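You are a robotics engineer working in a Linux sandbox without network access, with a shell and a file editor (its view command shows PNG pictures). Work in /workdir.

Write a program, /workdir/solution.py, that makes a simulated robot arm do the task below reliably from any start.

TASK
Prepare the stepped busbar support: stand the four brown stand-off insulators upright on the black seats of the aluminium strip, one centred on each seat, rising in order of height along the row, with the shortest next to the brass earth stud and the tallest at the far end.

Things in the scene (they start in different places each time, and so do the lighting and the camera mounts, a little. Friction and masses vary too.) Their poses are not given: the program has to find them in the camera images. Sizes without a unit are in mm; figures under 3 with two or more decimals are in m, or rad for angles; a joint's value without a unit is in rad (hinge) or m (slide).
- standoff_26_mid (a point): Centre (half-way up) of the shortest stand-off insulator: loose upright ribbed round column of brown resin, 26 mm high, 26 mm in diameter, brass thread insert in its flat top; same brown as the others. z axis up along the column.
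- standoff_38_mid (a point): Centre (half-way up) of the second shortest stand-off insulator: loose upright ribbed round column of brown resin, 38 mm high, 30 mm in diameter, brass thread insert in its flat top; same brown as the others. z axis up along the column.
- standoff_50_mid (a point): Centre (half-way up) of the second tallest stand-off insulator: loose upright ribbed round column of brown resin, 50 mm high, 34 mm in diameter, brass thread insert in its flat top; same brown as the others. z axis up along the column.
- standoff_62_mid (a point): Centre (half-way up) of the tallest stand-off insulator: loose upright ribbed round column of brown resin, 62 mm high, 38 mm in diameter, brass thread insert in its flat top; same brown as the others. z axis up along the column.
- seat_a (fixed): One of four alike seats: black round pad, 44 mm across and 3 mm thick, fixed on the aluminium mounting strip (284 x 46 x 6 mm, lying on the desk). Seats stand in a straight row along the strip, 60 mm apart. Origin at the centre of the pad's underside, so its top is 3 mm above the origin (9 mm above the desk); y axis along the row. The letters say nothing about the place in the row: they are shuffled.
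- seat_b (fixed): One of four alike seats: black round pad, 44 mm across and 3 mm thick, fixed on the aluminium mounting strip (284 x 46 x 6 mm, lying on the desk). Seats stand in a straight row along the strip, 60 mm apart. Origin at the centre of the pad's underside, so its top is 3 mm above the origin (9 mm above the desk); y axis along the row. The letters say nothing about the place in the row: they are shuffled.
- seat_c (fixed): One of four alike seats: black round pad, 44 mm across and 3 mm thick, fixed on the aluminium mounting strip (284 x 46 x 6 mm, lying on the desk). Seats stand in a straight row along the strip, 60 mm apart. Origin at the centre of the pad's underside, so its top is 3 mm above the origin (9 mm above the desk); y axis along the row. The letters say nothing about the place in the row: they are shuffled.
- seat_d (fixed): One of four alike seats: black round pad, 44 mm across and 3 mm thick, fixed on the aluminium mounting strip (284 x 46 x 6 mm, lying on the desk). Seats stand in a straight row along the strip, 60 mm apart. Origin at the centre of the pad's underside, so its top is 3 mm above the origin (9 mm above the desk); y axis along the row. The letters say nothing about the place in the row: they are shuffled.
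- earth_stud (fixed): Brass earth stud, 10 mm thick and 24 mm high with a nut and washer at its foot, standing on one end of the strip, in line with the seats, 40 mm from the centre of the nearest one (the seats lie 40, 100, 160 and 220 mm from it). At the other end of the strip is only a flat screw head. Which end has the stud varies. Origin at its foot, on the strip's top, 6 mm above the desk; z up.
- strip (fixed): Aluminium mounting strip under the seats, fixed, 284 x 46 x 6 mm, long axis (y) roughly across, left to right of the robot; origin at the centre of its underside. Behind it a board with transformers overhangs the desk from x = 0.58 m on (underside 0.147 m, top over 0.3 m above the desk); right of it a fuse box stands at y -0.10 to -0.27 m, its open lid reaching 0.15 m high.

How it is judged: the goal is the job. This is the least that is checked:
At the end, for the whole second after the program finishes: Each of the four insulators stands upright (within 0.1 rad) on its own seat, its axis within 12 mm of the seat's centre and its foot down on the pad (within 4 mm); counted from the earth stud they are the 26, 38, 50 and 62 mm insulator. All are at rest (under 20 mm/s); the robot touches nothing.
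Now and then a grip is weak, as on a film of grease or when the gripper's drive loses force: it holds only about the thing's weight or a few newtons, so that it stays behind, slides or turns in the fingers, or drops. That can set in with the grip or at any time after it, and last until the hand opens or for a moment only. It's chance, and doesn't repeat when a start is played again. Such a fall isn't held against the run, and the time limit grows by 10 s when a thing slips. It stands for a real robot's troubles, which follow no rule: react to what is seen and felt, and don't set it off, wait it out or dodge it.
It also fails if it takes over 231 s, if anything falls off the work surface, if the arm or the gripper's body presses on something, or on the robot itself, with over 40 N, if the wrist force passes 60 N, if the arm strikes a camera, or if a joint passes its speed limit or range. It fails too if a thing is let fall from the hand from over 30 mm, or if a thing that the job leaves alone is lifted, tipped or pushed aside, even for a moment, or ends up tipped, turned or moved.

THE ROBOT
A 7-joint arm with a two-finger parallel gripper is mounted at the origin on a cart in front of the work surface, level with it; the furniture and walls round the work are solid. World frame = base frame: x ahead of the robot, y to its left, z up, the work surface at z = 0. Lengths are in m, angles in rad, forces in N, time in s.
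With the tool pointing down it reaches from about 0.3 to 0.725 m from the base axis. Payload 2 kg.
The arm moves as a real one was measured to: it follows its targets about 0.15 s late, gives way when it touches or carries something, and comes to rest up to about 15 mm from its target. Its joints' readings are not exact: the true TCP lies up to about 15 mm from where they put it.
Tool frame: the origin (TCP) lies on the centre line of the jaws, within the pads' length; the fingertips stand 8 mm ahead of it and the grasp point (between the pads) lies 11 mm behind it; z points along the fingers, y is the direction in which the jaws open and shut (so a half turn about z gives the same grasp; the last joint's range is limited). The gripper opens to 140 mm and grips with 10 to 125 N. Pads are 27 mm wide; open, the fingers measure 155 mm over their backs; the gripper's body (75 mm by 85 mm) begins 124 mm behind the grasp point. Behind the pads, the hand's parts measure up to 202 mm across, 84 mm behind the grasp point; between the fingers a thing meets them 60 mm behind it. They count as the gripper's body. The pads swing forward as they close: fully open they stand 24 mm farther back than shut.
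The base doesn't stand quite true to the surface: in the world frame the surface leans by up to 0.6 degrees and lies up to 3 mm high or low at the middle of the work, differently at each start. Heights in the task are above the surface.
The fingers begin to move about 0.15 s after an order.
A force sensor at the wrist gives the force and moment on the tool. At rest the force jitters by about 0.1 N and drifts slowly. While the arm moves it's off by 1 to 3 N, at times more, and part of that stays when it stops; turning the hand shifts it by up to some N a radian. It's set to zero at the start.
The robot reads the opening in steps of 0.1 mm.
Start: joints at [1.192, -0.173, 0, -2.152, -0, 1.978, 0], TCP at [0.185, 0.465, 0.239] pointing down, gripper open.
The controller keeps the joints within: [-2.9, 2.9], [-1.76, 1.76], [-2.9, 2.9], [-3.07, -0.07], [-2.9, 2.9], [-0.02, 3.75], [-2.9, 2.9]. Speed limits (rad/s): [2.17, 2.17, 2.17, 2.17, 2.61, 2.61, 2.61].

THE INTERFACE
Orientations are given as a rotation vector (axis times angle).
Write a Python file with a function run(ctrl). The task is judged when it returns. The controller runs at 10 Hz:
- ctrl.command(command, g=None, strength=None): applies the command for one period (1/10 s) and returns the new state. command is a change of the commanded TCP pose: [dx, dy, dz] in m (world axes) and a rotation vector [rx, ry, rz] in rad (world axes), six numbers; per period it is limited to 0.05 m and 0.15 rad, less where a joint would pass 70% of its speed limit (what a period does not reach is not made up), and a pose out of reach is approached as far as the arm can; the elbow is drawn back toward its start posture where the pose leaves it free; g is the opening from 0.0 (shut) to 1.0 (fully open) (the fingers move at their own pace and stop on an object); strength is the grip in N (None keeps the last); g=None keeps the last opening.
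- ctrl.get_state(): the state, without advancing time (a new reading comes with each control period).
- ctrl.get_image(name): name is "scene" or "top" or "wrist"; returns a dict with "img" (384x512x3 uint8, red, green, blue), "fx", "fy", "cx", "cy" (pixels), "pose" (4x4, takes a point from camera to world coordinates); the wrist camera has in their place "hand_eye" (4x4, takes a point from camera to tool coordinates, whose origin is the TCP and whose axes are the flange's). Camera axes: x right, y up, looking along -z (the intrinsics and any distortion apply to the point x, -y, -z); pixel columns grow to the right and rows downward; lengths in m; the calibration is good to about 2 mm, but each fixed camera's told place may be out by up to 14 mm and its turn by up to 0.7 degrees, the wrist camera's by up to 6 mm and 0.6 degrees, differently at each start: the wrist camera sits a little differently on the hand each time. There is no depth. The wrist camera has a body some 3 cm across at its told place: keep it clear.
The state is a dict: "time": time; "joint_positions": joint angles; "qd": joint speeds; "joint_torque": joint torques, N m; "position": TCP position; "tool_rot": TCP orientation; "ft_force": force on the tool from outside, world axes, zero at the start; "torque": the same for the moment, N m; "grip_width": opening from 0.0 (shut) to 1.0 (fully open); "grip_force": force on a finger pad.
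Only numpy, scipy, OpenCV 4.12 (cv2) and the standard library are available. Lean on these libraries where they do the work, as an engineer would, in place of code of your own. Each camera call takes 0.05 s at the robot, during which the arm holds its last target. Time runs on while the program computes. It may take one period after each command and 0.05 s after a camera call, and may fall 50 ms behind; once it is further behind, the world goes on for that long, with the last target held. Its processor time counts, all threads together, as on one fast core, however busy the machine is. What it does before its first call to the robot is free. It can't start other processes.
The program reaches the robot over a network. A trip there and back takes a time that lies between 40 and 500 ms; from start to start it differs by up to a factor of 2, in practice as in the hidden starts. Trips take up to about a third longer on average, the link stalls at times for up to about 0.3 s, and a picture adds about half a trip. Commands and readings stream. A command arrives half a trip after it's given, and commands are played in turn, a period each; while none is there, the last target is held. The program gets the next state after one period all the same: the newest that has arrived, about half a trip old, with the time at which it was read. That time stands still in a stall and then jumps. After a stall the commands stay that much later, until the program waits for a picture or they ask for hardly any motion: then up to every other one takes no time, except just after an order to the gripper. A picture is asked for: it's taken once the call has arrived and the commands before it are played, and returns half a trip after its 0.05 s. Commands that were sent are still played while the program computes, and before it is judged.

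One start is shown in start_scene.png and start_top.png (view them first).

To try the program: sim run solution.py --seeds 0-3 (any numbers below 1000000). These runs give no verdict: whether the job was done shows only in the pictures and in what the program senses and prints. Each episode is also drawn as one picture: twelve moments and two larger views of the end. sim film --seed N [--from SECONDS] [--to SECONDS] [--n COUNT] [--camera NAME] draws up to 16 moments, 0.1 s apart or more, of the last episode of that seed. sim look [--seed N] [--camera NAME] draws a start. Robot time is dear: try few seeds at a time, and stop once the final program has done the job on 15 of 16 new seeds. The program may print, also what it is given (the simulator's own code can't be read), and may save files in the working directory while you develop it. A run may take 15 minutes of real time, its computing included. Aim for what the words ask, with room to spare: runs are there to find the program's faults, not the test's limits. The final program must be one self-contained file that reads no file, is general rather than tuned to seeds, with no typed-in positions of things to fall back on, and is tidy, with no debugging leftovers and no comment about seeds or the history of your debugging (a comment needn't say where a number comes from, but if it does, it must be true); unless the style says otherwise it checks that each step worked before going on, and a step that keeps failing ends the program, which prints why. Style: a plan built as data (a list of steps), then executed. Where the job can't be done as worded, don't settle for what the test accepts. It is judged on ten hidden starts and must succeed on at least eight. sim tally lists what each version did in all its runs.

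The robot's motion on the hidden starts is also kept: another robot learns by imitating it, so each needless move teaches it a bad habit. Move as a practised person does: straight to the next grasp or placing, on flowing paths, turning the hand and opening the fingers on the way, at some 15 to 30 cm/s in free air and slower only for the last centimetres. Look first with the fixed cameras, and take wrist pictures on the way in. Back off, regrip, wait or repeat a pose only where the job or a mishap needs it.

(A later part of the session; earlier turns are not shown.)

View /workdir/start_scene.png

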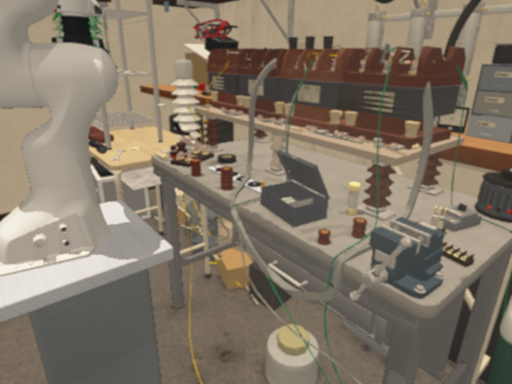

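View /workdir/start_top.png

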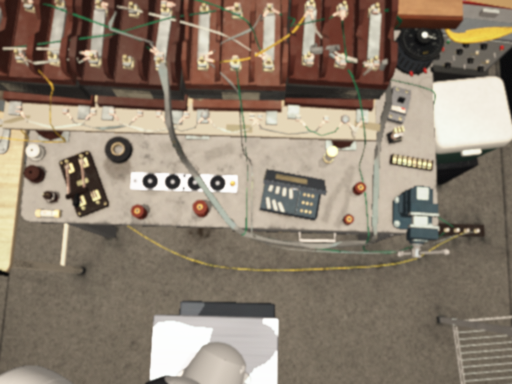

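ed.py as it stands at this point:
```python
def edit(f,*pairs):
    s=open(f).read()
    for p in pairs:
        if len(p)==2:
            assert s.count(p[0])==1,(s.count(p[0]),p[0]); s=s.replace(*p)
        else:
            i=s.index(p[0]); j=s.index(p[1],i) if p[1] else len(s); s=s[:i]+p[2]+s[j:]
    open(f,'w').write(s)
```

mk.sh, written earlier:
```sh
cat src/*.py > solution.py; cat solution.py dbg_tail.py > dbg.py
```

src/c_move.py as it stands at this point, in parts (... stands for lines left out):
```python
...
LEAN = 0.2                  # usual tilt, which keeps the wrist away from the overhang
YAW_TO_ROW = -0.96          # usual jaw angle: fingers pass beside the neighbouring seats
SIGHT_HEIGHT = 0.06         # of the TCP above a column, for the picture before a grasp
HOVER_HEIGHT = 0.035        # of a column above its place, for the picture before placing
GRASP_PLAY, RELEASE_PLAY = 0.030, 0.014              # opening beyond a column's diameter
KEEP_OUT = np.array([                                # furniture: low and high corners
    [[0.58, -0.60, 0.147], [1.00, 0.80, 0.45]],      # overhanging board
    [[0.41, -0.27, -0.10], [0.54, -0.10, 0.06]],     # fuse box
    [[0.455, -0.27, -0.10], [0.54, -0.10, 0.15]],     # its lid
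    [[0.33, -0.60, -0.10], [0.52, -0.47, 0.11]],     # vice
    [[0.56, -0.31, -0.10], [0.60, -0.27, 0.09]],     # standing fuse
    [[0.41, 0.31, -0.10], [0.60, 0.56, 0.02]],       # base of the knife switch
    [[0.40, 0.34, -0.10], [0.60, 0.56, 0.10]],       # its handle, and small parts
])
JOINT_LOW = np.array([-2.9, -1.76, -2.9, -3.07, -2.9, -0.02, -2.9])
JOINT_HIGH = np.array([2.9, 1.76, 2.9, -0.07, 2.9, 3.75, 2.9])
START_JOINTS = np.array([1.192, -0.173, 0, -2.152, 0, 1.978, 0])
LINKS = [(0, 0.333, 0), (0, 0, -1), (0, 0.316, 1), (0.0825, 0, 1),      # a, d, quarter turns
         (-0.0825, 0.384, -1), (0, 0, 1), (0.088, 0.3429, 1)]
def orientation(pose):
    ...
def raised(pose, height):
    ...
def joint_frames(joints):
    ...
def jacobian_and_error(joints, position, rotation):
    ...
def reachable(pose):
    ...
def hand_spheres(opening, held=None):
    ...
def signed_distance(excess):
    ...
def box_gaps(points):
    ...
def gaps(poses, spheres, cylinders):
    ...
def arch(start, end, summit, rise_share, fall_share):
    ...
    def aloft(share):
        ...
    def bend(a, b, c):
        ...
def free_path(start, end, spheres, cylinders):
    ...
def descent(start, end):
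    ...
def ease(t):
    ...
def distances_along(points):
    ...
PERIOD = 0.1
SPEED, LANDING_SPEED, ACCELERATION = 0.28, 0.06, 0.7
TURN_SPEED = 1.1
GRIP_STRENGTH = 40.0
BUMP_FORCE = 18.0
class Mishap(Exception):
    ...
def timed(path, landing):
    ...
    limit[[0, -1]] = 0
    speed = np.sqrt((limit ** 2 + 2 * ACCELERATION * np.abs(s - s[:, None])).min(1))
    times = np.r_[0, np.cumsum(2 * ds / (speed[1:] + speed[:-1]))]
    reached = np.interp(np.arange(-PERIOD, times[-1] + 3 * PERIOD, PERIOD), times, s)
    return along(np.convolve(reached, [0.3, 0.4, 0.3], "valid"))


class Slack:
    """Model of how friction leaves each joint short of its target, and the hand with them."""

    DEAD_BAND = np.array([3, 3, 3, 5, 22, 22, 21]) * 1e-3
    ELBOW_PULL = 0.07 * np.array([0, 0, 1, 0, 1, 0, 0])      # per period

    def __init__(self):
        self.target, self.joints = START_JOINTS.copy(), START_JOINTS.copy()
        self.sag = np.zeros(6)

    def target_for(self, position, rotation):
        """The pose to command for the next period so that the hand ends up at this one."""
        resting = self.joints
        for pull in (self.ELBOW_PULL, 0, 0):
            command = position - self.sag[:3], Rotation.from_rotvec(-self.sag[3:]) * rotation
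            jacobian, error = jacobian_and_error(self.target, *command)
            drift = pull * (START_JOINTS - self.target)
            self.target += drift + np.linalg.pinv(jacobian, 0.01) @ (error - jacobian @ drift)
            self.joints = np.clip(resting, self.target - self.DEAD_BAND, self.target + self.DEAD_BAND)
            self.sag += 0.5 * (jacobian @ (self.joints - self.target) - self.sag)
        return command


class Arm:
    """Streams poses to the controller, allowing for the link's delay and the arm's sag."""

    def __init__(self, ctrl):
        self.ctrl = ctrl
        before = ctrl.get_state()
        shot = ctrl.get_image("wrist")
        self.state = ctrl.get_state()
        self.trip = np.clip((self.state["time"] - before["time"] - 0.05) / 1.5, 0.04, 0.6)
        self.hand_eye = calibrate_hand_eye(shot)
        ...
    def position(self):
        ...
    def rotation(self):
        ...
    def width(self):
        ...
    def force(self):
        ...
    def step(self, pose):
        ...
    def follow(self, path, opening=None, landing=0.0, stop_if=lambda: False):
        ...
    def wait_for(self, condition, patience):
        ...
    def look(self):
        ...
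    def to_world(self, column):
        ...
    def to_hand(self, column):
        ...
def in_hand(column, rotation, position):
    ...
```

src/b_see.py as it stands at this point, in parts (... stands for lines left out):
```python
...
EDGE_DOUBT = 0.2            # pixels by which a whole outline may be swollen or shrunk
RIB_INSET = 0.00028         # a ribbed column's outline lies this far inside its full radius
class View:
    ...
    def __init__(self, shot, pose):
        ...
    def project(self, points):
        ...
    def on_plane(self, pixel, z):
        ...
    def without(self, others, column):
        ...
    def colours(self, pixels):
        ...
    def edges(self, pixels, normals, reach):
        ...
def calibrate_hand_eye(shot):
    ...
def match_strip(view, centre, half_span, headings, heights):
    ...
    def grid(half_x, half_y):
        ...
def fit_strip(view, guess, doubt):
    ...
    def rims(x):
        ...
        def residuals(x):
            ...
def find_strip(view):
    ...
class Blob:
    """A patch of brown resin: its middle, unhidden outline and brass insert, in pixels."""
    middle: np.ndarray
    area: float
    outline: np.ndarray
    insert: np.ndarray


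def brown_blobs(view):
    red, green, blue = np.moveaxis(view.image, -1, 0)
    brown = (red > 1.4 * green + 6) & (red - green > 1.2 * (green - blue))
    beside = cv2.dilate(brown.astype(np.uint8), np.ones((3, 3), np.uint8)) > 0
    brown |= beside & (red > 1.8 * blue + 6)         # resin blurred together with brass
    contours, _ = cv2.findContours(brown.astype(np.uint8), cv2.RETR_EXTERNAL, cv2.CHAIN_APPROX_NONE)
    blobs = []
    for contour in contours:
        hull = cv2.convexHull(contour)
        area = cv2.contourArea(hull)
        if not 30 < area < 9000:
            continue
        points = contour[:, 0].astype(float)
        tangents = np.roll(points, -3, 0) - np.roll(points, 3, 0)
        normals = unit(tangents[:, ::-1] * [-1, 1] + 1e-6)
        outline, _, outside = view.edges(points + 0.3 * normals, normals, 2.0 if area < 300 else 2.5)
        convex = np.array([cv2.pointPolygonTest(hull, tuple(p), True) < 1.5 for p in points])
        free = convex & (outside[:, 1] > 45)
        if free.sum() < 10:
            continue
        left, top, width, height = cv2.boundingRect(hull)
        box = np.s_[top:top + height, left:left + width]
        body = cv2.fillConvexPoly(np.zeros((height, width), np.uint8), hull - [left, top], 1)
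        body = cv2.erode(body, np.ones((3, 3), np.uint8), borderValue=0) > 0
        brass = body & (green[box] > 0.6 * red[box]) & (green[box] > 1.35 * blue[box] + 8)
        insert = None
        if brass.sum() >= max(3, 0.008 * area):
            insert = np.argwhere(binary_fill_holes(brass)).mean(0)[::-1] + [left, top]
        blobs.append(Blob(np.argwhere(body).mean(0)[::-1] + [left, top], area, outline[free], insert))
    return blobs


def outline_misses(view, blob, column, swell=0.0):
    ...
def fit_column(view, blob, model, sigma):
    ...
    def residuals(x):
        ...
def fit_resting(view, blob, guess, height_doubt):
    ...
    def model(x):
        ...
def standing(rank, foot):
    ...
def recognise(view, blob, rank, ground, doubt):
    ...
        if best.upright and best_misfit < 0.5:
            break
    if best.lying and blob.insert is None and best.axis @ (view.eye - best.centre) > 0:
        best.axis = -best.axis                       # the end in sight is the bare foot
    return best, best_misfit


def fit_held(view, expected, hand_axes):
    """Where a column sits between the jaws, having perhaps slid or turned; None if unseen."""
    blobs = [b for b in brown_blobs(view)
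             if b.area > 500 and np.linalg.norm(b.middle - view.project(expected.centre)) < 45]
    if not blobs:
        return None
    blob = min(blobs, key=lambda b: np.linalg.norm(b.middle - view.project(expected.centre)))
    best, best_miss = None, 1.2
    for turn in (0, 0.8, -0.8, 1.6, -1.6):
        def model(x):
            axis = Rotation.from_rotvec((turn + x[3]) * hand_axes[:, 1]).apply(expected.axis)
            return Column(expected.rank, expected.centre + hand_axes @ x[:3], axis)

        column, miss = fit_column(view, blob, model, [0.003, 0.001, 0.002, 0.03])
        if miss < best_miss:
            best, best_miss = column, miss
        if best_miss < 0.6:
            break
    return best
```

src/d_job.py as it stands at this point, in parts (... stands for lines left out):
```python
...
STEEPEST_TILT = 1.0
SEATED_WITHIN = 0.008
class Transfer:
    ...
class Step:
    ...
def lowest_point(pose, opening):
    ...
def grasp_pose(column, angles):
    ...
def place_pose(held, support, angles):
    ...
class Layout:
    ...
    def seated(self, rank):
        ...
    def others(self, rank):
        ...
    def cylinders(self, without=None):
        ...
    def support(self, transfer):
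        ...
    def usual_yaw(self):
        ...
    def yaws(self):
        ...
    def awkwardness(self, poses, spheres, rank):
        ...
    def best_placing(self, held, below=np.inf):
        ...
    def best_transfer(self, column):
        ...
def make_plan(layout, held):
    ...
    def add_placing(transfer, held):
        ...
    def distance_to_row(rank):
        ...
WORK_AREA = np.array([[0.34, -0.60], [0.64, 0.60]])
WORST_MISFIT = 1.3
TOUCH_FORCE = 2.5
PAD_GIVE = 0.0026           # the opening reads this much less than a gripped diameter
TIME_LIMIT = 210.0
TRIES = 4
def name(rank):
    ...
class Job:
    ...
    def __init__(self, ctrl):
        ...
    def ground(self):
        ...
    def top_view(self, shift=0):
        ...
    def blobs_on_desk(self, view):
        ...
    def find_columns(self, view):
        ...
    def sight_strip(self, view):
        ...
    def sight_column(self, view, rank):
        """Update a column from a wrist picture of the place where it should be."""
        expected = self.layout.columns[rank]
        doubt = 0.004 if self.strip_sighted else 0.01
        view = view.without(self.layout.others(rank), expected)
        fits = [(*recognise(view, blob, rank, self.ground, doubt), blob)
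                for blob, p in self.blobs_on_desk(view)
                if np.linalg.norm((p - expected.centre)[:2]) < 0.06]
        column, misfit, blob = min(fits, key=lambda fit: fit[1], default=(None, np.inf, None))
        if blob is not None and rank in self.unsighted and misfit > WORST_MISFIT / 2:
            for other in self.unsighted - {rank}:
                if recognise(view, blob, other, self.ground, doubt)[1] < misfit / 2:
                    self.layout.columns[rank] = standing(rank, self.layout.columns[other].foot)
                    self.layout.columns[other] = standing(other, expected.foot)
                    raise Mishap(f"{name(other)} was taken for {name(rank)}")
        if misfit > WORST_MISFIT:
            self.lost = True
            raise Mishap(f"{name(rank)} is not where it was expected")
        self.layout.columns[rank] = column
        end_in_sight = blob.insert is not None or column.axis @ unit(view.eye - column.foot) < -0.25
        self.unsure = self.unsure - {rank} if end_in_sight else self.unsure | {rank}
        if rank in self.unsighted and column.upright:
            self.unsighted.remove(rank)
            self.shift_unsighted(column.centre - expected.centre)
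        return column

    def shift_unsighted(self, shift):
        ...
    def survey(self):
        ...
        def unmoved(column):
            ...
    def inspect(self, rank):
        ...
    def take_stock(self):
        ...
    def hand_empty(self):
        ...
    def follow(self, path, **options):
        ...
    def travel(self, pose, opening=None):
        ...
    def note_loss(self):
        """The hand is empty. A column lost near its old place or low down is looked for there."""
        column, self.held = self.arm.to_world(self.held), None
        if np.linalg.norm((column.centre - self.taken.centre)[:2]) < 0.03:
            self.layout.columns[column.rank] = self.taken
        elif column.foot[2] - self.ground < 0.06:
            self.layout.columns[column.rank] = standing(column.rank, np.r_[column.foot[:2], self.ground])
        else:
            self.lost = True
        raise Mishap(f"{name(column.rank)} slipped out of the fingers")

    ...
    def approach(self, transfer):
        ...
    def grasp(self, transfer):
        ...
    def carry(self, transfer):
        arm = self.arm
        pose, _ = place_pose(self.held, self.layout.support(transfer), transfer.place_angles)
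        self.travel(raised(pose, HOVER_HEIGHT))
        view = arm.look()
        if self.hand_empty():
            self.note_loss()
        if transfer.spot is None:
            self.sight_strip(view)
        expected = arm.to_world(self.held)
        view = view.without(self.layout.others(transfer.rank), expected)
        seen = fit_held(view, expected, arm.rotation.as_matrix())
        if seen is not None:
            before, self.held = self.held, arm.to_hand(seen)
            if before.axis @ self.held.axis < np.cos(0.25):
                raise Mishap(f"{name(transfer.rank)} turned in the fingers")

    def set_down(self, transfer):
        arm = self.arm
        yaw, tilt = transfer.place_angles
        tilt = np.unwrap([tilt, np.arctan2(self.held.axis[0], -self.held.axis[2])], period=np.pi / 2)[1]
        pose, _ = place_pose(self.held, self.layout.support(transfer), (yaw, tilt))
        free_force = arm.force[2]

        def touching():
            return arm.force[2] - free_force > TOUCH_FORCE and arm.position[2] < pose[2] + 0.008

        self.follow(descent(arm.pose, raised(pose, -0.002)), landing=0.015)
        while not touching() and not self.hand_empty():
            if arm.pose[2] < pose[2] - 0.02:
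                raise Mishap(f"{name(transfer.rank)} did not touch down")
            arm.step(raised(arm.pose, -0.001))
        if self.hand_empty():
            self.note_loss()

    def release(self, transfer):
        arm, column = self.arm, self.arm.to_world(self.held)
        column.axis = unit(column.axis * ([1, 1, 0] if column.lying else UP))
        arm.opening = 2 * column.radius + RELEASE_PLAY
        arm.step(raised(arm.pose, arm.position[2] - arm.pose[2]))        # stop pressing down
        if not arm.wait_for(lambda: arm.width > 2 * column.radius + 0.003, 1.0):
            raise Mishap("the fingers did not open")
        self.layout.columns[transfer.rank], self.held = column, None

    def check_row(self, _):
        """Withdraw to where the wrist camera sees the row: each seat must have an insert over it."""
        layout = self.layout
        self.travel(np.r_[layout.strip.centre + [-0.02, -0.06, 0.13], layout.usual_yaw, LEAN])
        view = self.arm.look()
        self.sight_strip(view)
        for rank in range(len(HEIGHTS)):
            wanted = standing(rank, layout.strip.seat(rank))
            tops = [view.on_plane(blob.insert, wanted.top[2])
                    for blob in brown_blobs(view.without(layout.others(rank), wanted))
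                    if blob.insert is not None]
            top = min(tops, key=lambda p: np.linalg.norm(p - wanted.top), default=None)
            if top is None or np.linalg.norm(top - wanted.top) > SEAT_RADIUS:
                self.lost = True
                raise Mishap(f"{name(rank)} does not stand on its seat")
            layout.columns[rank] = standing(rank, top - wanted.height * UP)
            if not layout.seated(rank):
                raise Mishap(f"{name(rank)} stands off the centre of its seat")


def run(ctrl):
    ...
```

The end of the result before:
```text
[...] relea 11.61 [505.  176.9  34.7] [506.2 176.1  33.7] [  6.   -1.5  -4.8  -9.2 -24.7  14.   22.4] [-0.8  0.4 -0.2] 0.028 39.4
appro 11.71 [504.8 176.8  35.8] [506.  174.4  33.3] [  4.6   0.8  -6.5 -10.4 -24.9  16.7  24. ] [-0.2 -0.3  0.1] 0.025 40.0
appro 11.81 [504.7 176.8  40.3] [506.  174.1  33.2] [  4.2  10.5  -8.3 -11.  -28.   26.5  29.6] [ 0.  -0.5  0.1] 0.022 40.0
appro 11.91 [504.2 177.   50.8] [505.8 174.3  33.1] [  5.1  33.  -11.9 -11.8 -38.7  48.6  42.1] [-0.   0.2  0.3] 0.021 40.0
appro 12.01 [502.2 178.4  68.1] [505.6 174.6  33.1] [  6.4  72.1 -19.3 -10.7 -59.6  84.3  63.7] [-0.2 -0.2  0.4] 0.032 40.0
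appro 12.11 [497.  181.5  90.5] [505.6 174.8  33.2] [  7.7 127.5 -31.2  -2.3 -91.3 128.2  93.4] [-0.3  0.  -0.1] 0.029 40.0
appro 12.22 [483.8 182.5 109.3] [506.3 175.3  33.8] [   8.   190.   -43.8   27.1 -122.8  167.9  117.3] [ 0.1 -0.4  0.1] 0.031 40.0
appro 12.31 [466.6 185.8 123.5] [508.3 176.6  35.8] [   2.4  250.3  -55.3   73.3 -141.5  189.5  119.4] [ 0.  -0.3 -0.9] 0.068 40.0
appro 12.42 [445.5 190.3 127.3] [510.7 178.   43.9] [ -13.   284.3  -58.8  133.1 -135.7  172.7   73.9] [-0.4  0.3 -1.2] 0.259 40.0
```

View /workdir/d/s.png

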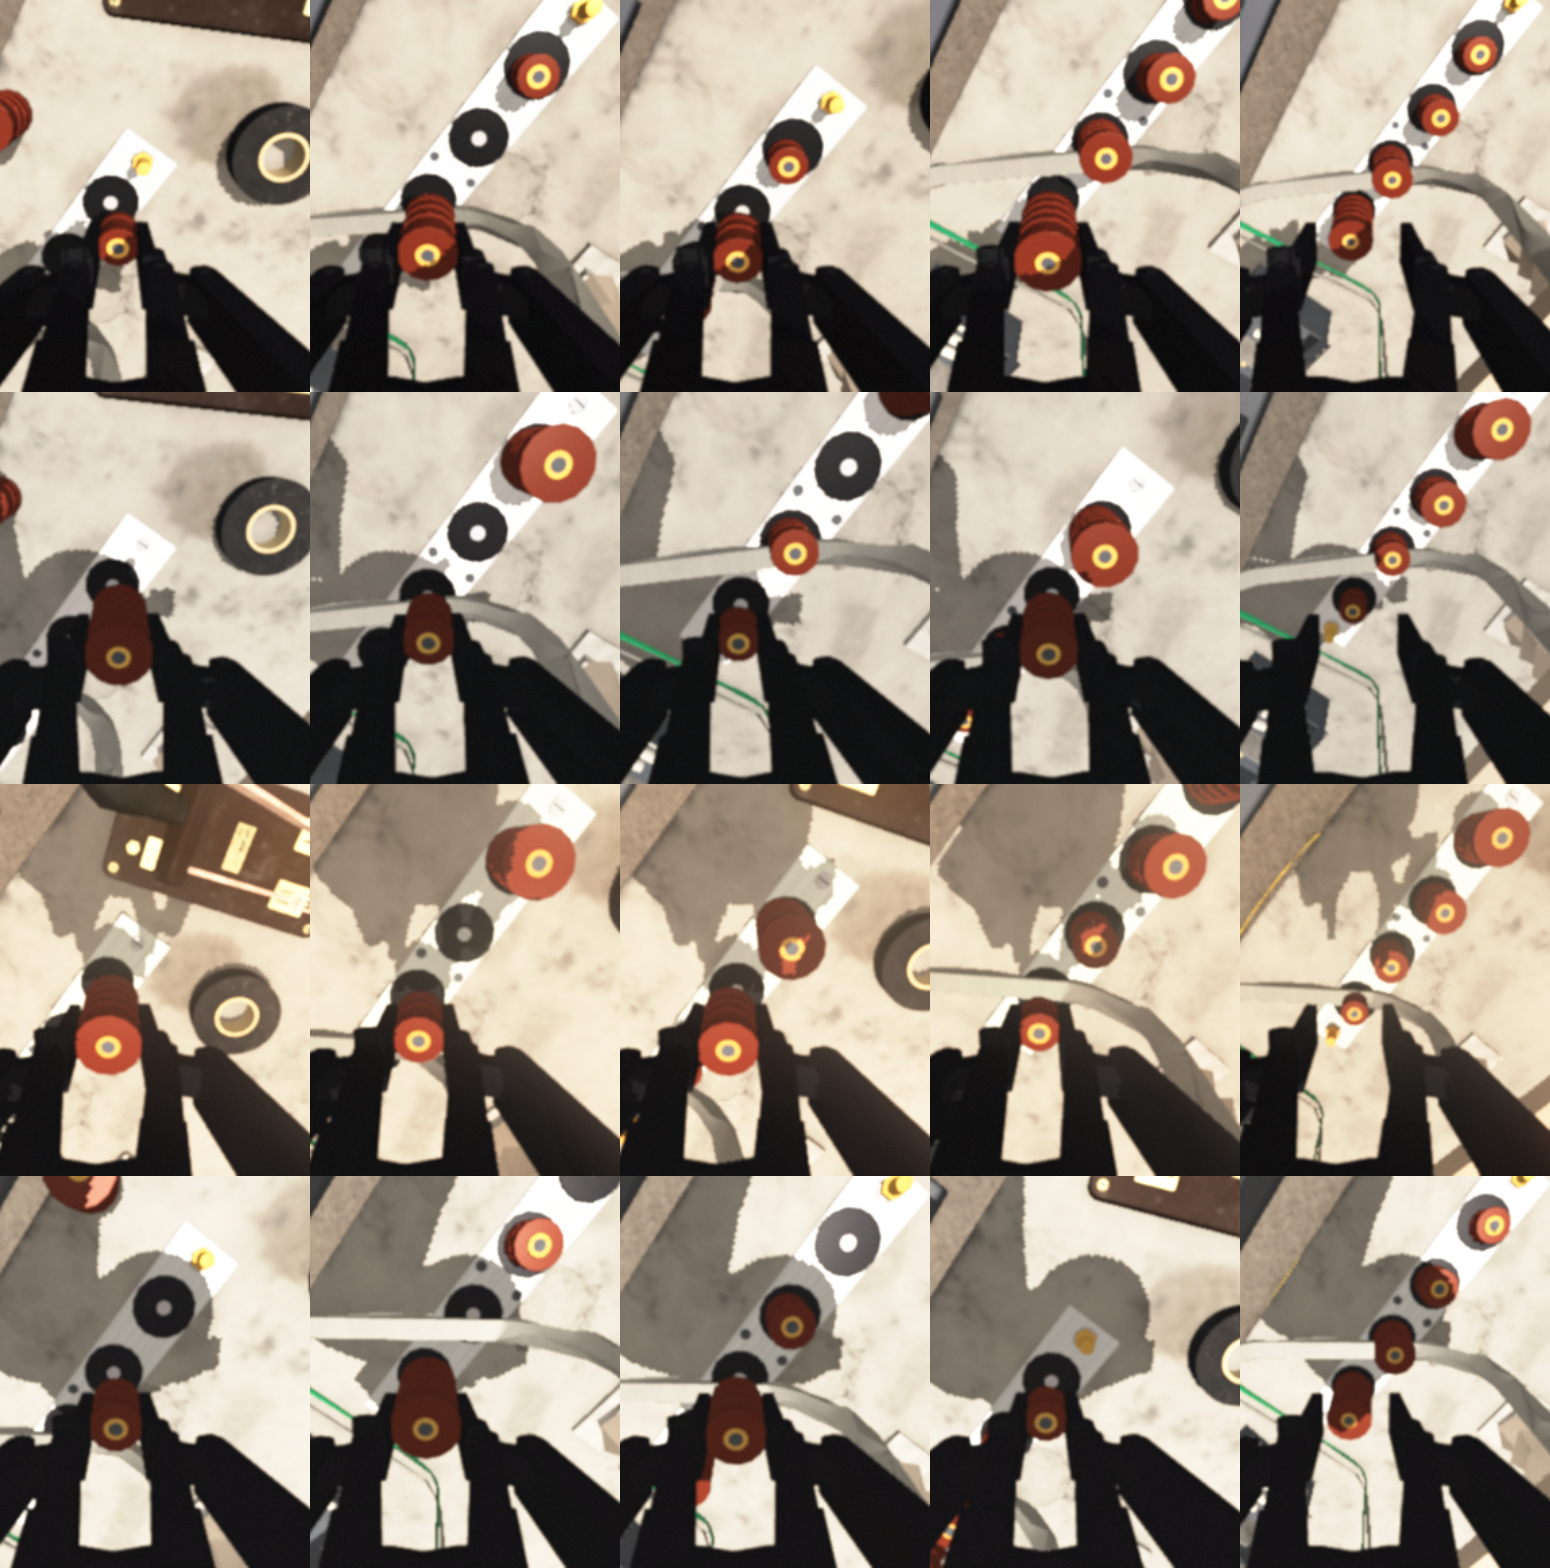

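```bash
cd /workdir; cat > an10.py <<'E'
exec(open('an7.py').read().split('def rests')[0])
RUNS=RUNS[2:]+[load(f)[0] for f in sorted(glob.glob('d/r_1702*'))]
# segments after each picture: compare change of pose from the picture on
QS=[targets(L,.07,np.array([0,0,1,0,1,0,0])) for L in RUNS]
SEG=[]
for n,(L,Q) in enumerate(zip(RUNS,QS)):
    for i in range(1,len(L)-20):
        if L[i][0] in('grasp','set_down') and L[i-1][0]!=L[i][0]:
            j=i
            while j<i+16 and L[j][0]==L[i][0] and L[j][3]['ft_force'][2]<2.2: j+=1
            t=np.array([L[k][3]['time'] for k in range(i,j)])
            if np.abs(np.diff(t)-.1).max()>.03: continue
            SEG.append((n,i,j,np.array([jac(L[k][3]['joint_positions']) for k in range(i,j)]),np.array([L[k][3]['joint_positions'] for k in range(i,j)])))
def play(Q,b):
    q=Q[0].copy();o=[]
    for t in Q: q=np.clip(q,t-b,t+b);o.append(q)
    return np.array(o)
def fk(q): return joint_frames(q)[-1,:3,3]
def res(x,pr=0):
    PS=[play(Q,np.abs(x[:7])*1e-3) for Q in QS];o=[]
    for n,i,j,J,q in SEG:
        P=PS[n][i-1:j]; a=np.exp(-.1/x[7:14]); y=P[0].copy();Y=[]
        for p in P: y=a*y+(1-a)*p;Y.append(fk(y))
        Y=np.array(Y);Y-=Y[0];M=np.array([RUNS[n][k][3]['position'] for k in range(i,j)]);M-=M[0]
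        k=np.arange(len(M));k=k[(M[:,2]<M[-1,2]+.012)]
        zz=np.maximum.accumulate(-Y[:,2])+np.arange(len(Y))*1e-5
        e=np.c_[np.interp(-M[k,2],zz,Y[:,0]),np.interp(-M[k,2],zz,Y[:,1])]-M[k,:2]
        o.append(e*1e3/np.sqrt(len(k)))
        if pr: print(RUNS[n][i][0][:1],e[-1]*1e3,end=' ')
    return np.r_[np.concatenate(o).ravel(),(x[:7]-x0[:7])/8,(x[7:]-x0[7:])/.05]
x0=np.r_[3,3,3,5,22,22,21,[.13]*7]
print(len(SEG),np.sqrt((res(x0,1)**2).sum()/len(SEG)))
f=least_squares(lambda b:res(np.r_[b,x0[7:]]),x0[:7],diff_step=.03,max_nfev=15);print(f.x,np.sqrt(2*f.cost/len(SEG)));res(np.r_[f.x,x0[7:]],1);print()
f=least_squares(res,x0,diff_step=.03,x_scale=x0,max_nfev=15);print(f.x[:7],f.x[7:]*1e3,np.sqrt(2*f.cost/len(SEG)));res(f.x,1)
E
OMP_NUM_THREADS=1 python3 an10.py
```

```text
g [1.7 0.2] s [2.9 1.2] g [0.8 0.4] s [2.3 1.8] g [ 2.1 -1.6] g [5.3 1.7] s [1.4 1.7] g [ 0.2 -1.3] g [ 0.2 -0.8] g [ 0.3 -0.6] g [2.8 1.8] s [1.3 1.1] g [ 2.3 -0.1] s [ 5.7 -0.2] g [ 2.1 -1.4] g [ 2.5 -1.1] s [5.6 3. ] g [2.5 0.4] s [-0.6  0.2] g [ 1.8 -1.1] g [2.1 1. ] s [8.1 2.9] g [1.1 2.3] s [1.6 1. ] g [ 2.5 -1.4] s [1. 1.] g [ 1.3 -0.5] s [ 0.8 -0.2] g [1.6 0. ] s [5.8 3.2] g [1.4 1.6] s [3.  1.5] g [ 1.7 -1.8] g [ 1.5 -0.6] s [1.3 0.8] g [ 2.1 -0.1] s [3.5 2.7] g [ 3.7 -0.1] s [4.1 1.9] g [ 2.9 -1.4] s [1.6 1.4] g [ 2.8 -2.5] s [0.3 0. ] g [2.6 0.2] s [5.2 1.8] g [0.8 0.9] s [1.2 0.4] g [ 2.7 -1.7] s [1.  0.3] g [ 2.5 -2.2] s [1.  1.4] 51 3.8008901616249666
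[ 1.3 -0.   2.3 -0.3 22.5 22.1 21. ] 2.569884566963515
g [1.  0.3] s [-1.9 -0.6] g [ 1.  -0.1] s [0.4 1.1] g [ 1.8 -1.3] g [2.  1.2] s [-0.6  0.7] g [ 0.2 -1.3] g [-0.1 -0.5] g [-0.4 -0.7] g [2.4 1.1] s [ 1.5 -0.2] g [1.6 0.1] s [ 0.4 -1.7] g [ 1.4 -1. ] g [ 1.9 -1.2] s [1.1 0.9] g [1.9 0.8] s [0.4 0.6] g [ 1.1 -0.7] g [1.6 1. ] s [4.6 1.3] g [1.  1.3] s [-0.   0.6] g [ 2.1 -1. ] s [1.6 1.3] g [ 0.4 -0. ] s [ 0.6 -0.2] g [0.9 0.1] s [2.8 1.8] g [1.3 0.7] s [1.1 1.2] g [ 1.4 -1.5] g [ 0.8 -0.1] s [0.7 0.7] g [ 1.7 -0.8] s [1.4 1.5] g [ 3.2 -0.1] s [0.9 0.8] g [ 2.4 -1. ] s [0.8 1.6] g [ 1.8 -2. ] s [2.6 0.4] g [2.7 0.5] s [0.3 0.1] g [0.3 0.6] s [0.9 0.5] g [ 2.2 -1.2] s [1.2 0.3] g [ 1.9 -1.8] s [0.7 1.6] 
[ 2.4  0.1  2.4  0.8 21.9 19.5 21. ] [117.6 113.6 116.3  58.8 166.4 151.3 130. ] 1.1398847977136481
g [-1.   0.1] s [-2.2 -0.4] g [ 0.2 -0.2] s [-0.2  0.4] g [ 0.  -0.3] g [-0.2  0.4] s [-1.7 -0.1] g [-0.4 -0.8] g [-1.5  0.5] g [-1.7  0.3] g [0.4 0.5] s [-0.6 -1. ] g [ 0.3 -0.5] s [ 0.7 -1.4] g [-0.1 -0.1] g [ 1.7 -1.1] s [0.5 0.6] g [0.4 1.7] s [-0.7  0.2] g [-0.2  0.1] g [0.4 0.6] s [0.7 0. ] g [-1.2  0.2] s [-0.9  0.5] g [ 0.2 -0.1] s [0.7 0.9] g [-1.5  1.1] s [-0.4 -0.2] g [-1.  -0.3] s [0.3 0.7] g [-0.6 -0.2] s [-0.9  0.5] g [-0.5 -0.5] g [-1.  1.] s [-0.4  0.3] g [-0.1 -1.5] s [0.2 0.6] g [ 1.  -0.9] s [-0.7  0.2] g [0.6 0.2] s [-0.6  1. ] g [ 0.1 -0.8] s [1.9 0.2] g [ 0.3 -0.1] s [-1.1 -0.4] g [-0.8 -0.1] s [-1.3  0.2] g [0.2 0.1] s [0.1 0.1] g [ 0.4 -0.8] s [-0.6  1. ]
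```

```bash
cd /workdir; python3 - <<'E'
from ed import edit
edit('src/c_move.py',("class Slack:","class Arm:",'''class Slack:
    """Model of how friction and unequal lags leave the joints short of their targets."""

    DEAD_BAND = np.array([2, 0, 2, 1, 22, 20, 21]) * 1e-3
    EXTRA_LAG = np.array([0, 0, 0, -0.05, 0.05, 0.035, 0.015])
    ELBOW_PULL = 0.07 * np.array([0, 0, 1, 0, 1, 0, 0])      # per period

    def __init__(self):
        self.target, self.joints = START_JOINTS.copy(), START_JOINTS.copy()
        self.sag = np.zeros(6)

    def target_for(self, position, rotation):
        """The pose to command for the next period so that the hand passes through this one."""
        def less(shortfall):
            return position - shortfall[:3], Rotation.from_rotvec(-shortfall[3:]) * rotation

        before = self.joints
        for pull in (self.ELBOW_PULL, 0, 0):
            jacobian, error = jacobian_and_error(self.target, *less(self.sag))
            drift = pull * (START_JOINTS - self.target)
            self.target += drift + np.linalg.pinv(jacobian, 0.01) @ (error - jacobian @ drift)
            self.joints = np.clip(before, self.target - self.DEAD_BAND, self.target + self.DEAD_BAND)
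            self.sag += 0.5 * (jacobian @ (self.joints - self.target) - self.sag)
        return less(self.sag - jacobian @ (self.EXTRA_LAG * (self.joints - before) / PERIOD))


'''))
edit('src/b_see.py',
("def brown_blobs(view):\n",'''def is_brown(colours):
    red, green, blue = np.moveaxis(colours, -1, 0)
    return (red > 1.4 * green + 6) & (red - green > 1.2 * (green - blue))


def brown_blobs(view, darkest_background=45):
    """All brown patches. An edge against something darker, like a finger, counts as hidden."""
'''),
("    brown = (red > 1.4 * green + 6) & (red - green > 1.2 * (green - blue))\n","    brown = is_brown(view.image)\n"),
("outside[:, 1] > 45","outside[:, 1] > darkest_background"),
("def fit_held","",'''def fit_held(view, expected, hand_axes):
    """Where a column sits between the jaws. It has slid or turned only if its outline says so."""
    blobs = [b for b in brown_blobs(view, darkest_background=1)
             if b.area > 400 and np.linalg.norm(b.middle - view.project(expected.centre)) < 45]
    if not blobs:
        return expected
    blob = max(blobs, key=lambda b: b.area)

    def fit(turn, sigma):
        def model(x):
            axis = Rotation.from_rotvec((turn + x[3]) * hand_axes[:, 1]).apply(expected.axis)
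            return Column(expected.rank, expected.centre + hand_axes @ x[:3], axis)
        return fit_column(view, blob, model, sigma)

    firm, firm_miss = fit(0, [0.003, 0.001, 1e-6, 1e-5])
    if firm_miss < 0.8:
        return firm
    slipped, miss = min((fit(turn, [0.003, 0.001, 0.003, 0.05]) for turn in (0, 0.8, -0.8, 1.6, -1.6)),
                        key=lambda result: result[1])
    return slipped if miss < min(0.6, firm_miss / 2) else expected


def top_near(view, wanted):
    """The top of a column standing near the wanted one, or None if there is none."""
    tops = [view.on_plane(b.insert, wanted.top[2]) for b in brown_blobs(view, darkest_background=1)
            if b.insert is not None]
    tops = [top for top in tops if np.linalg.norm(top - wanted.top) < SEAT_RADIUS]
    if tops:
        return np.mean(tops, axis=0)
    middle, rim = is_brown(view.colours(view.project(
        np.array([wanted.top + r * CIRCLE for r in (0.004, 0.8 * wanted.radius)])))).mean(1)
    behind_cable = middle < 0.2 < rim                # the resin shows, the insert is covered
    return wanted.top if behind_cable else None


'''))
edit('src/d_job.py',
("        seen = fit_held(","    def set_down",'''        seen = fit_held(view, expected, arm.rotation.as_matrix())
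        self.held = arm.to_hand(seen)
        if seen.axis @ expected.axis < np.cos(0.25):
            raise Mishap(f"{name(transfer.rank)} turned in the fingers")

'''),
("        arm.step(raised(arm.pose, arm.position[2] - arm.pose[2]))        # stop pressing down\n",""),
("raised(pose, -0.002)), landing=0.015","raised(pose, -0.003)), landing=0.02"),
("            tops = [view","                self.lost = True",'''            top = top_near(view.without(layout.others(rank), wanted), wanted)
            if top is None:
'''))
E
sh mk.sh; sim run dbg.py --seeds 4-9
```

```text
seed 4: ran (49.7 s, 0.51 s of it while the program computed)
  peaks (forces smoothed over 0.04 s; joint_speed as a share of its limit): {'wrist_N': 7.34, 'joint_speed': 0.32}
  printed:
      6.0 approach r1 foot [433.9  72.3   4.4] ax [0. 0. 1.] ground 9.4 ang [-60.5  11.5] [-60.5  11.5] spot False
      8.1 grasp err [-2.2 -0.6  1.2] F [0.7 0.9 0.1] w 27.5
     10.1 carry held [ 0.6 -0.   0.4]->[-1.4  0.   0.4] turn 0.0 dstrip [ 0.1  0.1 -3. ]
     11.8 set_down err [ 0.3 -0.4  9.7] F [-0.4  0.8  3.2] w 27.5 foot-seat [ 0.2 -0.4 -2.3] ax [0.2 0.1]
     14.8 approach r3 foot [426.7 195.5   1.3] ax [0. 0. 1.] ground 6.4 ang [-60.5  11.5] [-60.5  11.5] spot False
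     16.8 grasp err [0.7 0.5 0.7] F [0.2 0.4 2.3] w 35.8
     18.8 carry held [-1.1  0.   5.6]->[-7.   0.   5.6] turn -0.0 dstrip [-0.6  1.1  1. ]
     21.0 set_down err [-0.8 -0.6 11.4] F [-0.6  0.6  2.6] w 35.6 foot-seat [-0.8 -0.7 -5.6] ax [0.2 0.2]
     25.5 approach r0 foot [ 408.  -356.     4.7] ax [0. 0. 1.] ground 7.4 ang [-60.5  11.5] [-60.5  11.5] spot False
     27.4 grasp err [-0.1  3.   1.5] F [ 0.6  1.3 -0.1] w 22.7
     30.9 carry held [1.3 0.  6.9]->[1.  0.  6.9] turn 0.0 dstrip [-0.1 -1.5 -0.9]
     32.9 set_down err [-1.2 -0.6 10.4] F [-0.5  0.7  2.7] w 22.8 foot-seat [-1.1 -0.7 -3.6] ax [-0.1  0.4]
     37.0 approach r2 foot [ 491.  -407.7    2.5] ax [0. 0. 1.] ground 6.5 ang [-60.5  11.5] [-60.5  11.5] spot False
     39.0 grasp err [ 0.5 -0.8  3.2] F [0.3 0.6 0. ] w 31.7
     43.1 carry held [-1.3  0.   1.9]->[-1.6  0.   1.9] turn -0.0 dstrip [0.1 0.4 0.8]
     45.2 set_down err [0.2 0.5 7.9] F [-0.8  0.   4.4] w 31.7 foot-seat [ 0.1  0.6 -7. ] ax [ 0.4 -0.3]
    row [-1.2 -0.2] [1.2 0.7] [-0.3  2.7] [-2.   1.7]
    Done: the four insulators stand on their seats, rising from the earth stud.
    d/r_17403171.pkl
seed 5: ran (52.58 s, 0.47 s of it while the program computed)
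  peaks (forces smoothed over 0.04 s; joint_speed as a share of its limit): {'wrist_N': 7.58, 'joint_speed': 0.33}
  printed:
      6.5 approach r2 foot [433.4  10.5   2.9] ax [0. 0. 1.] ground 7.9 ang [-57.9  11.5] [-57.9  11.5] spot False
      8.7 grasp err [-1.3  0.7  1.6] F [ 0.3 -0.3  1.4] w 31.6
     11.1 carry held [ 1.1 -0.   0.8]->[-1.5  0.   0.8] turn 0.0 dstrip [-2.8  4.  -2.8]
     12.6 set_down err [-1.3 -0.7  7.1] F [-2.8 -1.4  9.5] w 31.6 foot-seat [-1.4 -0.7 -0.9] ax [ 0.3 -0. ]
     15.6 approach r0 foot [411.7 185.    4.1] ax [0. 0. 1.] ground 5.0 ang [-57.9  11.5] [-57.9  11.5] spot False
     17.7 grasp err [-0.4 -2.   4.1] F [ 0.3 -0.6 -0.3] w 22.6
     20.1 carry held [-3.2 -0.   8.6]->[-3.2  0.   8.6] turn -0.0 dstrip [ 1.3 -0.6  0.9]
     22.0 set_down err [-0.5 -0.6  9.5] F [ 0.2 -0.4  2.9] w 22.6 foot-seat [-0.5 -0.6 -2.5] ax [ 0.2 -0.1]
     26.5 approach r1 foot [ 407.  -354.4    0. ] ax [0. 0. 1.] ground 5.9 ang [-57.9  11.5] [-57.9  11.5] spot False
     28.7 grasp err [-0.4  2.5  2.5] F [-0.1 -0.6  1.8] w 27.3
     32.7 carry held [1.9 0.  2. ]->[1.3 0.  2. ] turn 0.0 dstrip [-0.8  0.4 -0.1]
     34.6 set_down err [ 0.5 -0.5 10.5] F [-0.2 -0.7  2.5] w 27.3 foot-seat [ 0.5 -0.5 -2.5] ax [0.1 0.1]
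     39.2 approach r3 foot [ 486.  -408.1   -0.6] ax [0. 0. 1.] ground 5.8 ang [-57.9  11.5] [-57.9  11.5] spot False
     41.4 grasp err [ 0.3 -1.4  3.2] F [ 0.5 -0.5  1.9] w 35.5
     45.9 carry held [-2.9 -0.   7.8]->[-3.1  0.   7.8] turn -0.0 dstrip [ 0.1  0.3 -0.7]
     47.7 set_down err [ 0.4  0.6 10.1] F [-0.1 -1.   1.8] w 36.3 foot-seat [ 0.2  0.6 -1.9] ax [ 0.3 -0. ]
    row [0.5 2. ] [ 1.9 -0.3] [ 0.  -0.5] [0.3 2.2]
    Done: the four insulators stand on their seats, rising from the earth stud.
    d/r_17405632.pkl
seed 6: ran (67.44 s, 1.17 s of it while the program computed)
  peaks (forces smoothed over 0.04 s; joint_speed as a share of its limit): {'wrist_N': 11.29, 'joint_speed': 0.37}
  printed:
      5.6 approach r3 foot [433.6  30.6   3.7] ax [0. 0. 1.] ground 8.6 ang [-55.9  11.5] [-55.9  11.5] spot False
      7.6 grasp err [-0.3  0.6  1.6] F [-0.4 -0.9  2.5] w 35.8
    Planning again: the 62 mm insulator slipped out of the fingers.
     10.8 approach r3 foot [488.8   3.4   8.6] ax [0. 0. 1.] ground 8.6 ang [-57.6  11.5] [-57.6  11.5] spot False
    Planning again: the 62 mm insulator is not where it was expected.
     14.5 survey [(0, ([ 427.8, -371.5,   21.6]), ([-0.5,  0.9,  0. ])), (1, ([ 495.8, -380.5,   20. ]), ([0., 0., 1.])), (2, ([415. , 201.1,  26. ]), ([0., 0., 1.])), (3, ([426.3,  25.4,  39.6]), ([0., 0., 1.]))]
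     20.4 inspect [(0, ([ 416. , -366.6,   18.4]), ([0., 0., 1.])), (1, ([ 495.8, -380.5,   20. ]), ([0., 0., 1.])), (2, ([415. , 201.1,  26. ]), ([0., 0., 1.])), (3, ([426.3,  25.4,  39.6]), ([0., 0., 1.]))]
     23.5 approach r3 foot [427.3  25.2   1.7] ax [0. 0. 1.] ground 8.6 ang [-57.6  11.5] [-57.6  11.5] spot False
     25.5 grasp err [ 0.1 -0.1  2. ] F [-0.1 -0.5  1.3] w 35.8
     27.5 carry held [-1.5  0.   6.8]->[-4.3  0.   6.8] turn -0.0 dstrip [-0.3  1.6 -2.4]
     29.7 set_down err [ 0.2 -1.2 11.1] F [-0.7 -0.8  2.3] w 36.0 foot-seat [ 0.2 -1.3 -4.9] ax [0.2 0.4]
     32.7 approach r2 foot [416.  205.1   3.7] ax [0. 0. 1.] ground 6.2 ang [-57.6  11.5] [-57.6  11.5] spot False
     34.7 grasp err [0.9 1.7 0.8] F [-0.5 -0.7  3.3] w 31.7
     36.8 carry held [1. 0. 0.]->[-0.2 -0.   0. ] turn -0.0 dstrip [-1.1  1.9  0.5]
     38.7 set_down err [ 1.3 -0.7  9.4] F [-0.6 -0.6  2.9] w 31.7 foot-seat [ 1.2 -0.7 -3.6] ax [0.2 0.1]
     43.0 approach r0 foot [ 415.4 -365.2    4. ] ax [0. 0. 1.] ground 6.7 ang [-57.6  11.5] [-57.6  11.5] spot False
     45.0 grasp err [0.3 1.5 1.8] F [-0.1 -1.2  0.2] w 22.7
     49.1 carry held [-0.3  0.   6.8]->[-0.2  0.   6.8] turn 0.0 dstrip [-0.1  0.8 -0. ]
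     50.8 set_down err [0.1 0.5 8.1] F [-0.8 -1.7  4.9] w 22.7 foot-seat [ 0.   0.6 -2.9] ax [ 0.3 -0.3]
     55.4 approach r1 foot [ 484.1 -382.2    3.5] ax [0. 0. 1.] ground 6.7 ang [-57.6  11.5] [-57.6  11.5] spot False
     57.4 grasp err [ 0.3 -0.9  3.3] F [ 0.  -0.4  2.1] w 27.3
     61.3 carry held [-1.4 -0.   2. ]->[-1.  0.  2.] turn 0.0 dstrip [-0.4 -1.2 -1.2]
     63.1 set_down err [ 1.  -0.2  9.9] F [-0.5 -0.7  2.6] w 27.3 foot-seat [ 1.  -0.2 -2.1] ax [0.  0.1]
    row [0.6 1.6] [1.4 0.3] [2.  1.1] [-0.1  0.3]
    Done: the four insulators stand on their seats, rising from the earth stud.
    d/r_17433135.pkl
seed 7: ran (54.52 s, 0.68 s of it while the program computed)
  peaks (forces smoothed over 0.04 s; joint_speed as a share of its limit): {'wrist_N': 8.25, 'joint_speed': 0.34}
  printed:
      6.5 approach r2 foot [432.8  25.5   2. ] ax [0. 0. 1.] ground 9.4 ang [-57.9  11.5] [-57.9  11.5] spot False
      8.7 grasp err [-1.1  0.3  1.8] F [-0.5 -0.6  1.4] w 31.7
     11.1 carry held [ 0.6 -0.   0.9]->[-1.9  0.   0.9] turn 0.0 dstrip [-1.7  2.9 -0.5]
     13.3 set_down err [-1.7 -1.  10.7] F [-1.2 -0.9  2.4] w 31.7 foot-seat [-1.7 -1.  -5.3] ax [0.2 0.1]
     17.0 approach r3 foot [421.6 169.    3.1] ax [0. 0. 1.] ground 8.9 ang [-57.9  11.5] [-57.9  11.5] spot False
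     19.3 grasp err [-0.4 -1.3  5.3] F [-0.5 -0.7  2.2] w 35.6
     21.7 carry held [-2.9 -0.   9.9]->[-7.5  0.   9.9] turn 0.0 dstrip [ 0.6 -0.  -2.2]
     23.7 set_down err [-1.5 -0.7 11.2] F [-1.5 -0.8  2.8] w 35.6 foot-seat [-1.5 -0.7 -2.8] ax [0.2 0.1]
     28.7 approach r0 foot [ 414.8 -370.3    2.4] ax [0. 0. 1.] ground 6.7 ang [-57.9  11.5] [-57.9  11.5] spot False
     30.8 grasp err [-0.2  2.   2.8] F [-0.4 -0.3  1.7] w 22.7
     34.8 carry held [0.2 0.  8. ]->[0.2 0.  8. ] turn 0.0 dstrip [-0.8 -1.2  1.4]
     36.8 set_down err [-0.6 -0.4 11.4] F [-1.4 -0.5  2.8] w 22.7 foot-seat [-0.6 -0.4 -2.6] ax [-0.1  0.3]
     41.4 approach r1 foot [ 492.1 -384.1    0.3] ax [0. 0. 1.] ground 8.1 ang [-57.9  11.5] [-57.9  11.5] spot False
     43.4 grasp err [-0.9 -0.6  3.1] F [-0.8  0.7  1. ] w 29.4
     47.8 carry held [-0.4 -0.   2. ]->[-1.5  0.   2. ] turn 0.0 dstrip [ 0.4  0.3 -1.5]
     49.8 set_down err [-0.7 -0.5 10.5] F [-0.1 -0.6  2.6] w 27.5 foot-seat [-0.7 -0.6 -3.5] ax [0.1 0.2]
    row [ 0.1 -2.5] [ 0.5 -0.3] [-1.5  0.9] [-1.   1.9]
    Done: the four insulators stand on their seats, rising from the earth stud.
    d/r_17400150.pkl
seed 8: ran (50.36 s, 0.49 s of it while the program computed)
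  peaks (forces smoothed over 0.04 s; joint_speed as a share of its limit): {'wrist_N': 11.66, 'joint_speed': 0.34}
  printed:
      6.0 approach r3 foot [432.   18.7  -0.2] ax [0. 0. 1.] ground 6.3 ang [-51.9  11.5] [-51.9  11.5] spot False
      8.0 grasp err [-0.8  0.9  1.4] F [-0.4  1.4  1.9] w 35.6
     10.0 carry held [-0.1 -0.   6.5]->[-2.3  0.   6.5] turn 0.0 dstrip [-1.9  2.5 -2.5]
     12.2 set_down err [ 0.3 -1.2 11.7] F [-1.   1.2  2. ] w 35.6 foot-seat [ 0.3 -1.3 -4.3] ax [0.1 0.4]
     15.2 approach r2 foot [415.4 197.3   1.3] ax [0. 0. 1.] ground 3.8 ang [-51.9  11.5] [-51.9  11.5] spot False
     17.2 grasp err [0.1 0.8 0.2] F [-0.4  1.6  2.2] w 31.7
     19.3 carry held [ 0.7  0.  -0.7]->[-2.4  0.  -0.7] turn -0.0 dstrip [-0.8  1.6  0.2]
     21.1 set_down err [-0.9  2.5  9.1] F [-0.6  1.4  2. ] w 31.7 foot-seat [-1.   2.5 -2.9] ax [ 0.3 -0.1]
     25.5 approach r1 foot [ 406.2 -347.3    2.1] ax [0. 0. 1.] ground 4.0 ang [-51.9  11.5] [-51.9  11.5] spot False
     27.5 grasp err [-0.1  2.9  1.4] F [0.3 1.5 0.3] w 27.3
     31.6 carry held [2.2 0.  0.9]->[1.8 0.  0.9] turn 0.0 dstrip [-0.7 -0.3 -2.8]
     32.9 set_down err [-0.4  0.5  6.6] F [-1.6  0.2  4.4] w 27.3 foot-seat [-0.5  0.6 -0.4] ax [ 0.4 -0.2]
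     37.6 approach r0 foot [ 485.8 -404.8    1. ] ax [0. 0. 1.] ground 1.2 ang [-51.9  11.5] [-51.9  11.5] spot False
     39.5 grasp err [-0.4 -0.4  2.9] F [0.  1.3 0.2] w 22.7
     43.9 carry held [-1.6 -0.   7.7]->[-1.4  0.   7.7] turn 0.0 dstrip [-0.8  0.3  1.6]
     45.7 set_down err [-0.2  1.2  8.5] F [-0.3  0.9  4. ] w 22.7 foot-seat [-0.3  1.3 -3.5] ax [ 0.5 -0.4]
    row [0.5 2.8] [2.  0.8] [0.1 3.7] [ 0.7 -1.1]
    Done: the four insulators stand on their seats, rising from the earth stud.
    d/r_17484810.pkl
seed 9: ran (64.53 s, 2.92 s of it while the program computed)
  peaks (forces smoothed over 0.04 s; joint_speed as a share of its limit): {'wrist_N': 9.57, 'joint_speed': 0.41}
  printed:
      6.2 approach r3 foot [432.4  50.5  -2. ] ax [0. 0. 1.] ground 4.8 ang [-52.2  11.5] [-52.2  11.5] spot False
      8.3 grasp err [-1.   0.6  1.4] F [-0.8 -0.2  0.5] w 35.6
     10.7 carry held [-0.2 -0.   6.5]->[-0.2  0.   6.5] turn 0.0 dstrip [-2.5  2.8 -2.6]
     12.8 set_down err [-0.8 -0.7  9.5] F [-1.7 -0.5  1.7] w 35.6 foot-seat [-0.9 -0.8 -4.5] ax [0.1 0. ]
     15.8 approach r1 foot [411.7 159.8  -2.7] ax [0. 0. 1.] ground 2.2 ang [-52.2  11.5] [-52.2  11.5] spot False
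     17.9 grasp err [-1.2 -1.5  4.9] F [-0.7 -0.3  0.5] w 27.5
     20.2 carry held [-1.2 -0.   3.7]->[-1.2  0.   3.7] turn 0.0 dstrip [ 0.6 -0.5  1. ]
     22.5 set_down err [ 0.2 -2.8  9.4] F [-1.3 -0.4  3.7] w 27.5 foot-seat [ 0.1 -2.8 -5.6] ax [0.3 0.3]
     26.9 approach r0 foot [ 406.8 -368.6    0.7] ax [0. 0. 1.] ground 3.2 ang [-52.2  11.5] [-52.2  11.5] spot False
     28.9 grasp err [-0.1  2.9  2.1] F [-0.9 -1.  -0.7] w 22.8
     32.6 carry held [0.8 0.  7.4]->[0.8 0.  7.4] turn 0.0 dstrip [ 0.3 -0.9 -0.6]
     34.9 set_down err [-0.9 -0.2 11.6] F [-1.5 -0.6  2.7] w 22.8 foot-seat [-0.8 -0.3 -4.4] ax [-0.1  0.4]
     39.2 approach r2 foot [ 496.8 -417.6    0.7] ax [0. 0. 1.] ground 2.6 ang [-52.2  11.5] [-52.2  11.5] spot False
    Planning again: the 50 mm insulator is not where it was expected.
     42.6 survey [(0, ([513.6,   2.5,  20.2]), ([-0.,  0.,  1.])), (1, ([512. ,  60.8,  25.6]), ([0., 0., 1.])), (2, ([ 496.8, -417.6,   25.7]), ([0., 0., 1.])), (3, ([505.4, 183.2,  37.7]), ([0., 0., 1.]))]
     47.2 approach r2 foot [ 496.8 -417.6    0.7] ax [0. 0. 1.] ground 2.6 ang [-52.6  11.5] [-52.6  11.5] spot False
    Planning again: the 50 mm insulator is not where it was expected.
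     50.5 survey [(0, ([513.6,   2.5,  20.2]), ([-0.,  0.,  1.])), (1, ([512. ,  60.8,  25.6]), ([0., 0., 1.])), (2, ([ 496.8, -417.6,   25.7]), ([0., 0., 1.])), (3, ([505.4, 183.2,  37.7]), ([0., 0., 1.]))]
     55.1 approach r2 foot [ 496.8 -417.6    0.7] ax [0. 0. 1.] ground 2.6 ang [-52.6  11.5] [-52.6  11.5] spot False
    Planning again: the 50 mm insulator is not where it was expected.
     58.4 survey [(0, ([513.6,   2.5,  20.2]), ([-0.,  0.,  1.])), (1, ([512. ,  60.8,  25.6]), ([0., 0., 1.])), (2, ([ 496.8, -417.6,   25.7]), ([0., 0., 1.])), (3, ([505.4, 183.2,  37.7]), ([0., 0., 1.]))]
     62.9 approach r2 foot [ 496.8 -417.6    0.7] ax [0. 0. 1.] ground 2.6 ang [-52.6  11.5] [-52.6  11.5] spot False
    Giving up: the 50 mm insulator is not where it was expected.
    d/r_17500380.pkl
seed 4 drawn, picture: /workdir/pics/film_27_4.png
seed 5 drawn, picture: /workdir/pics/film_27_5.png
seed 6 drawn, picture: /workdir/pics/film_27_6.png
seed 7 drawn, picture: /workdir/pics/film_27_7.png
seed 8 drawn, picture: /workdir/pics/film_27_8.png
seed 9 drawn, picture: /workdir/pics/film_27_9.png
6 run
```

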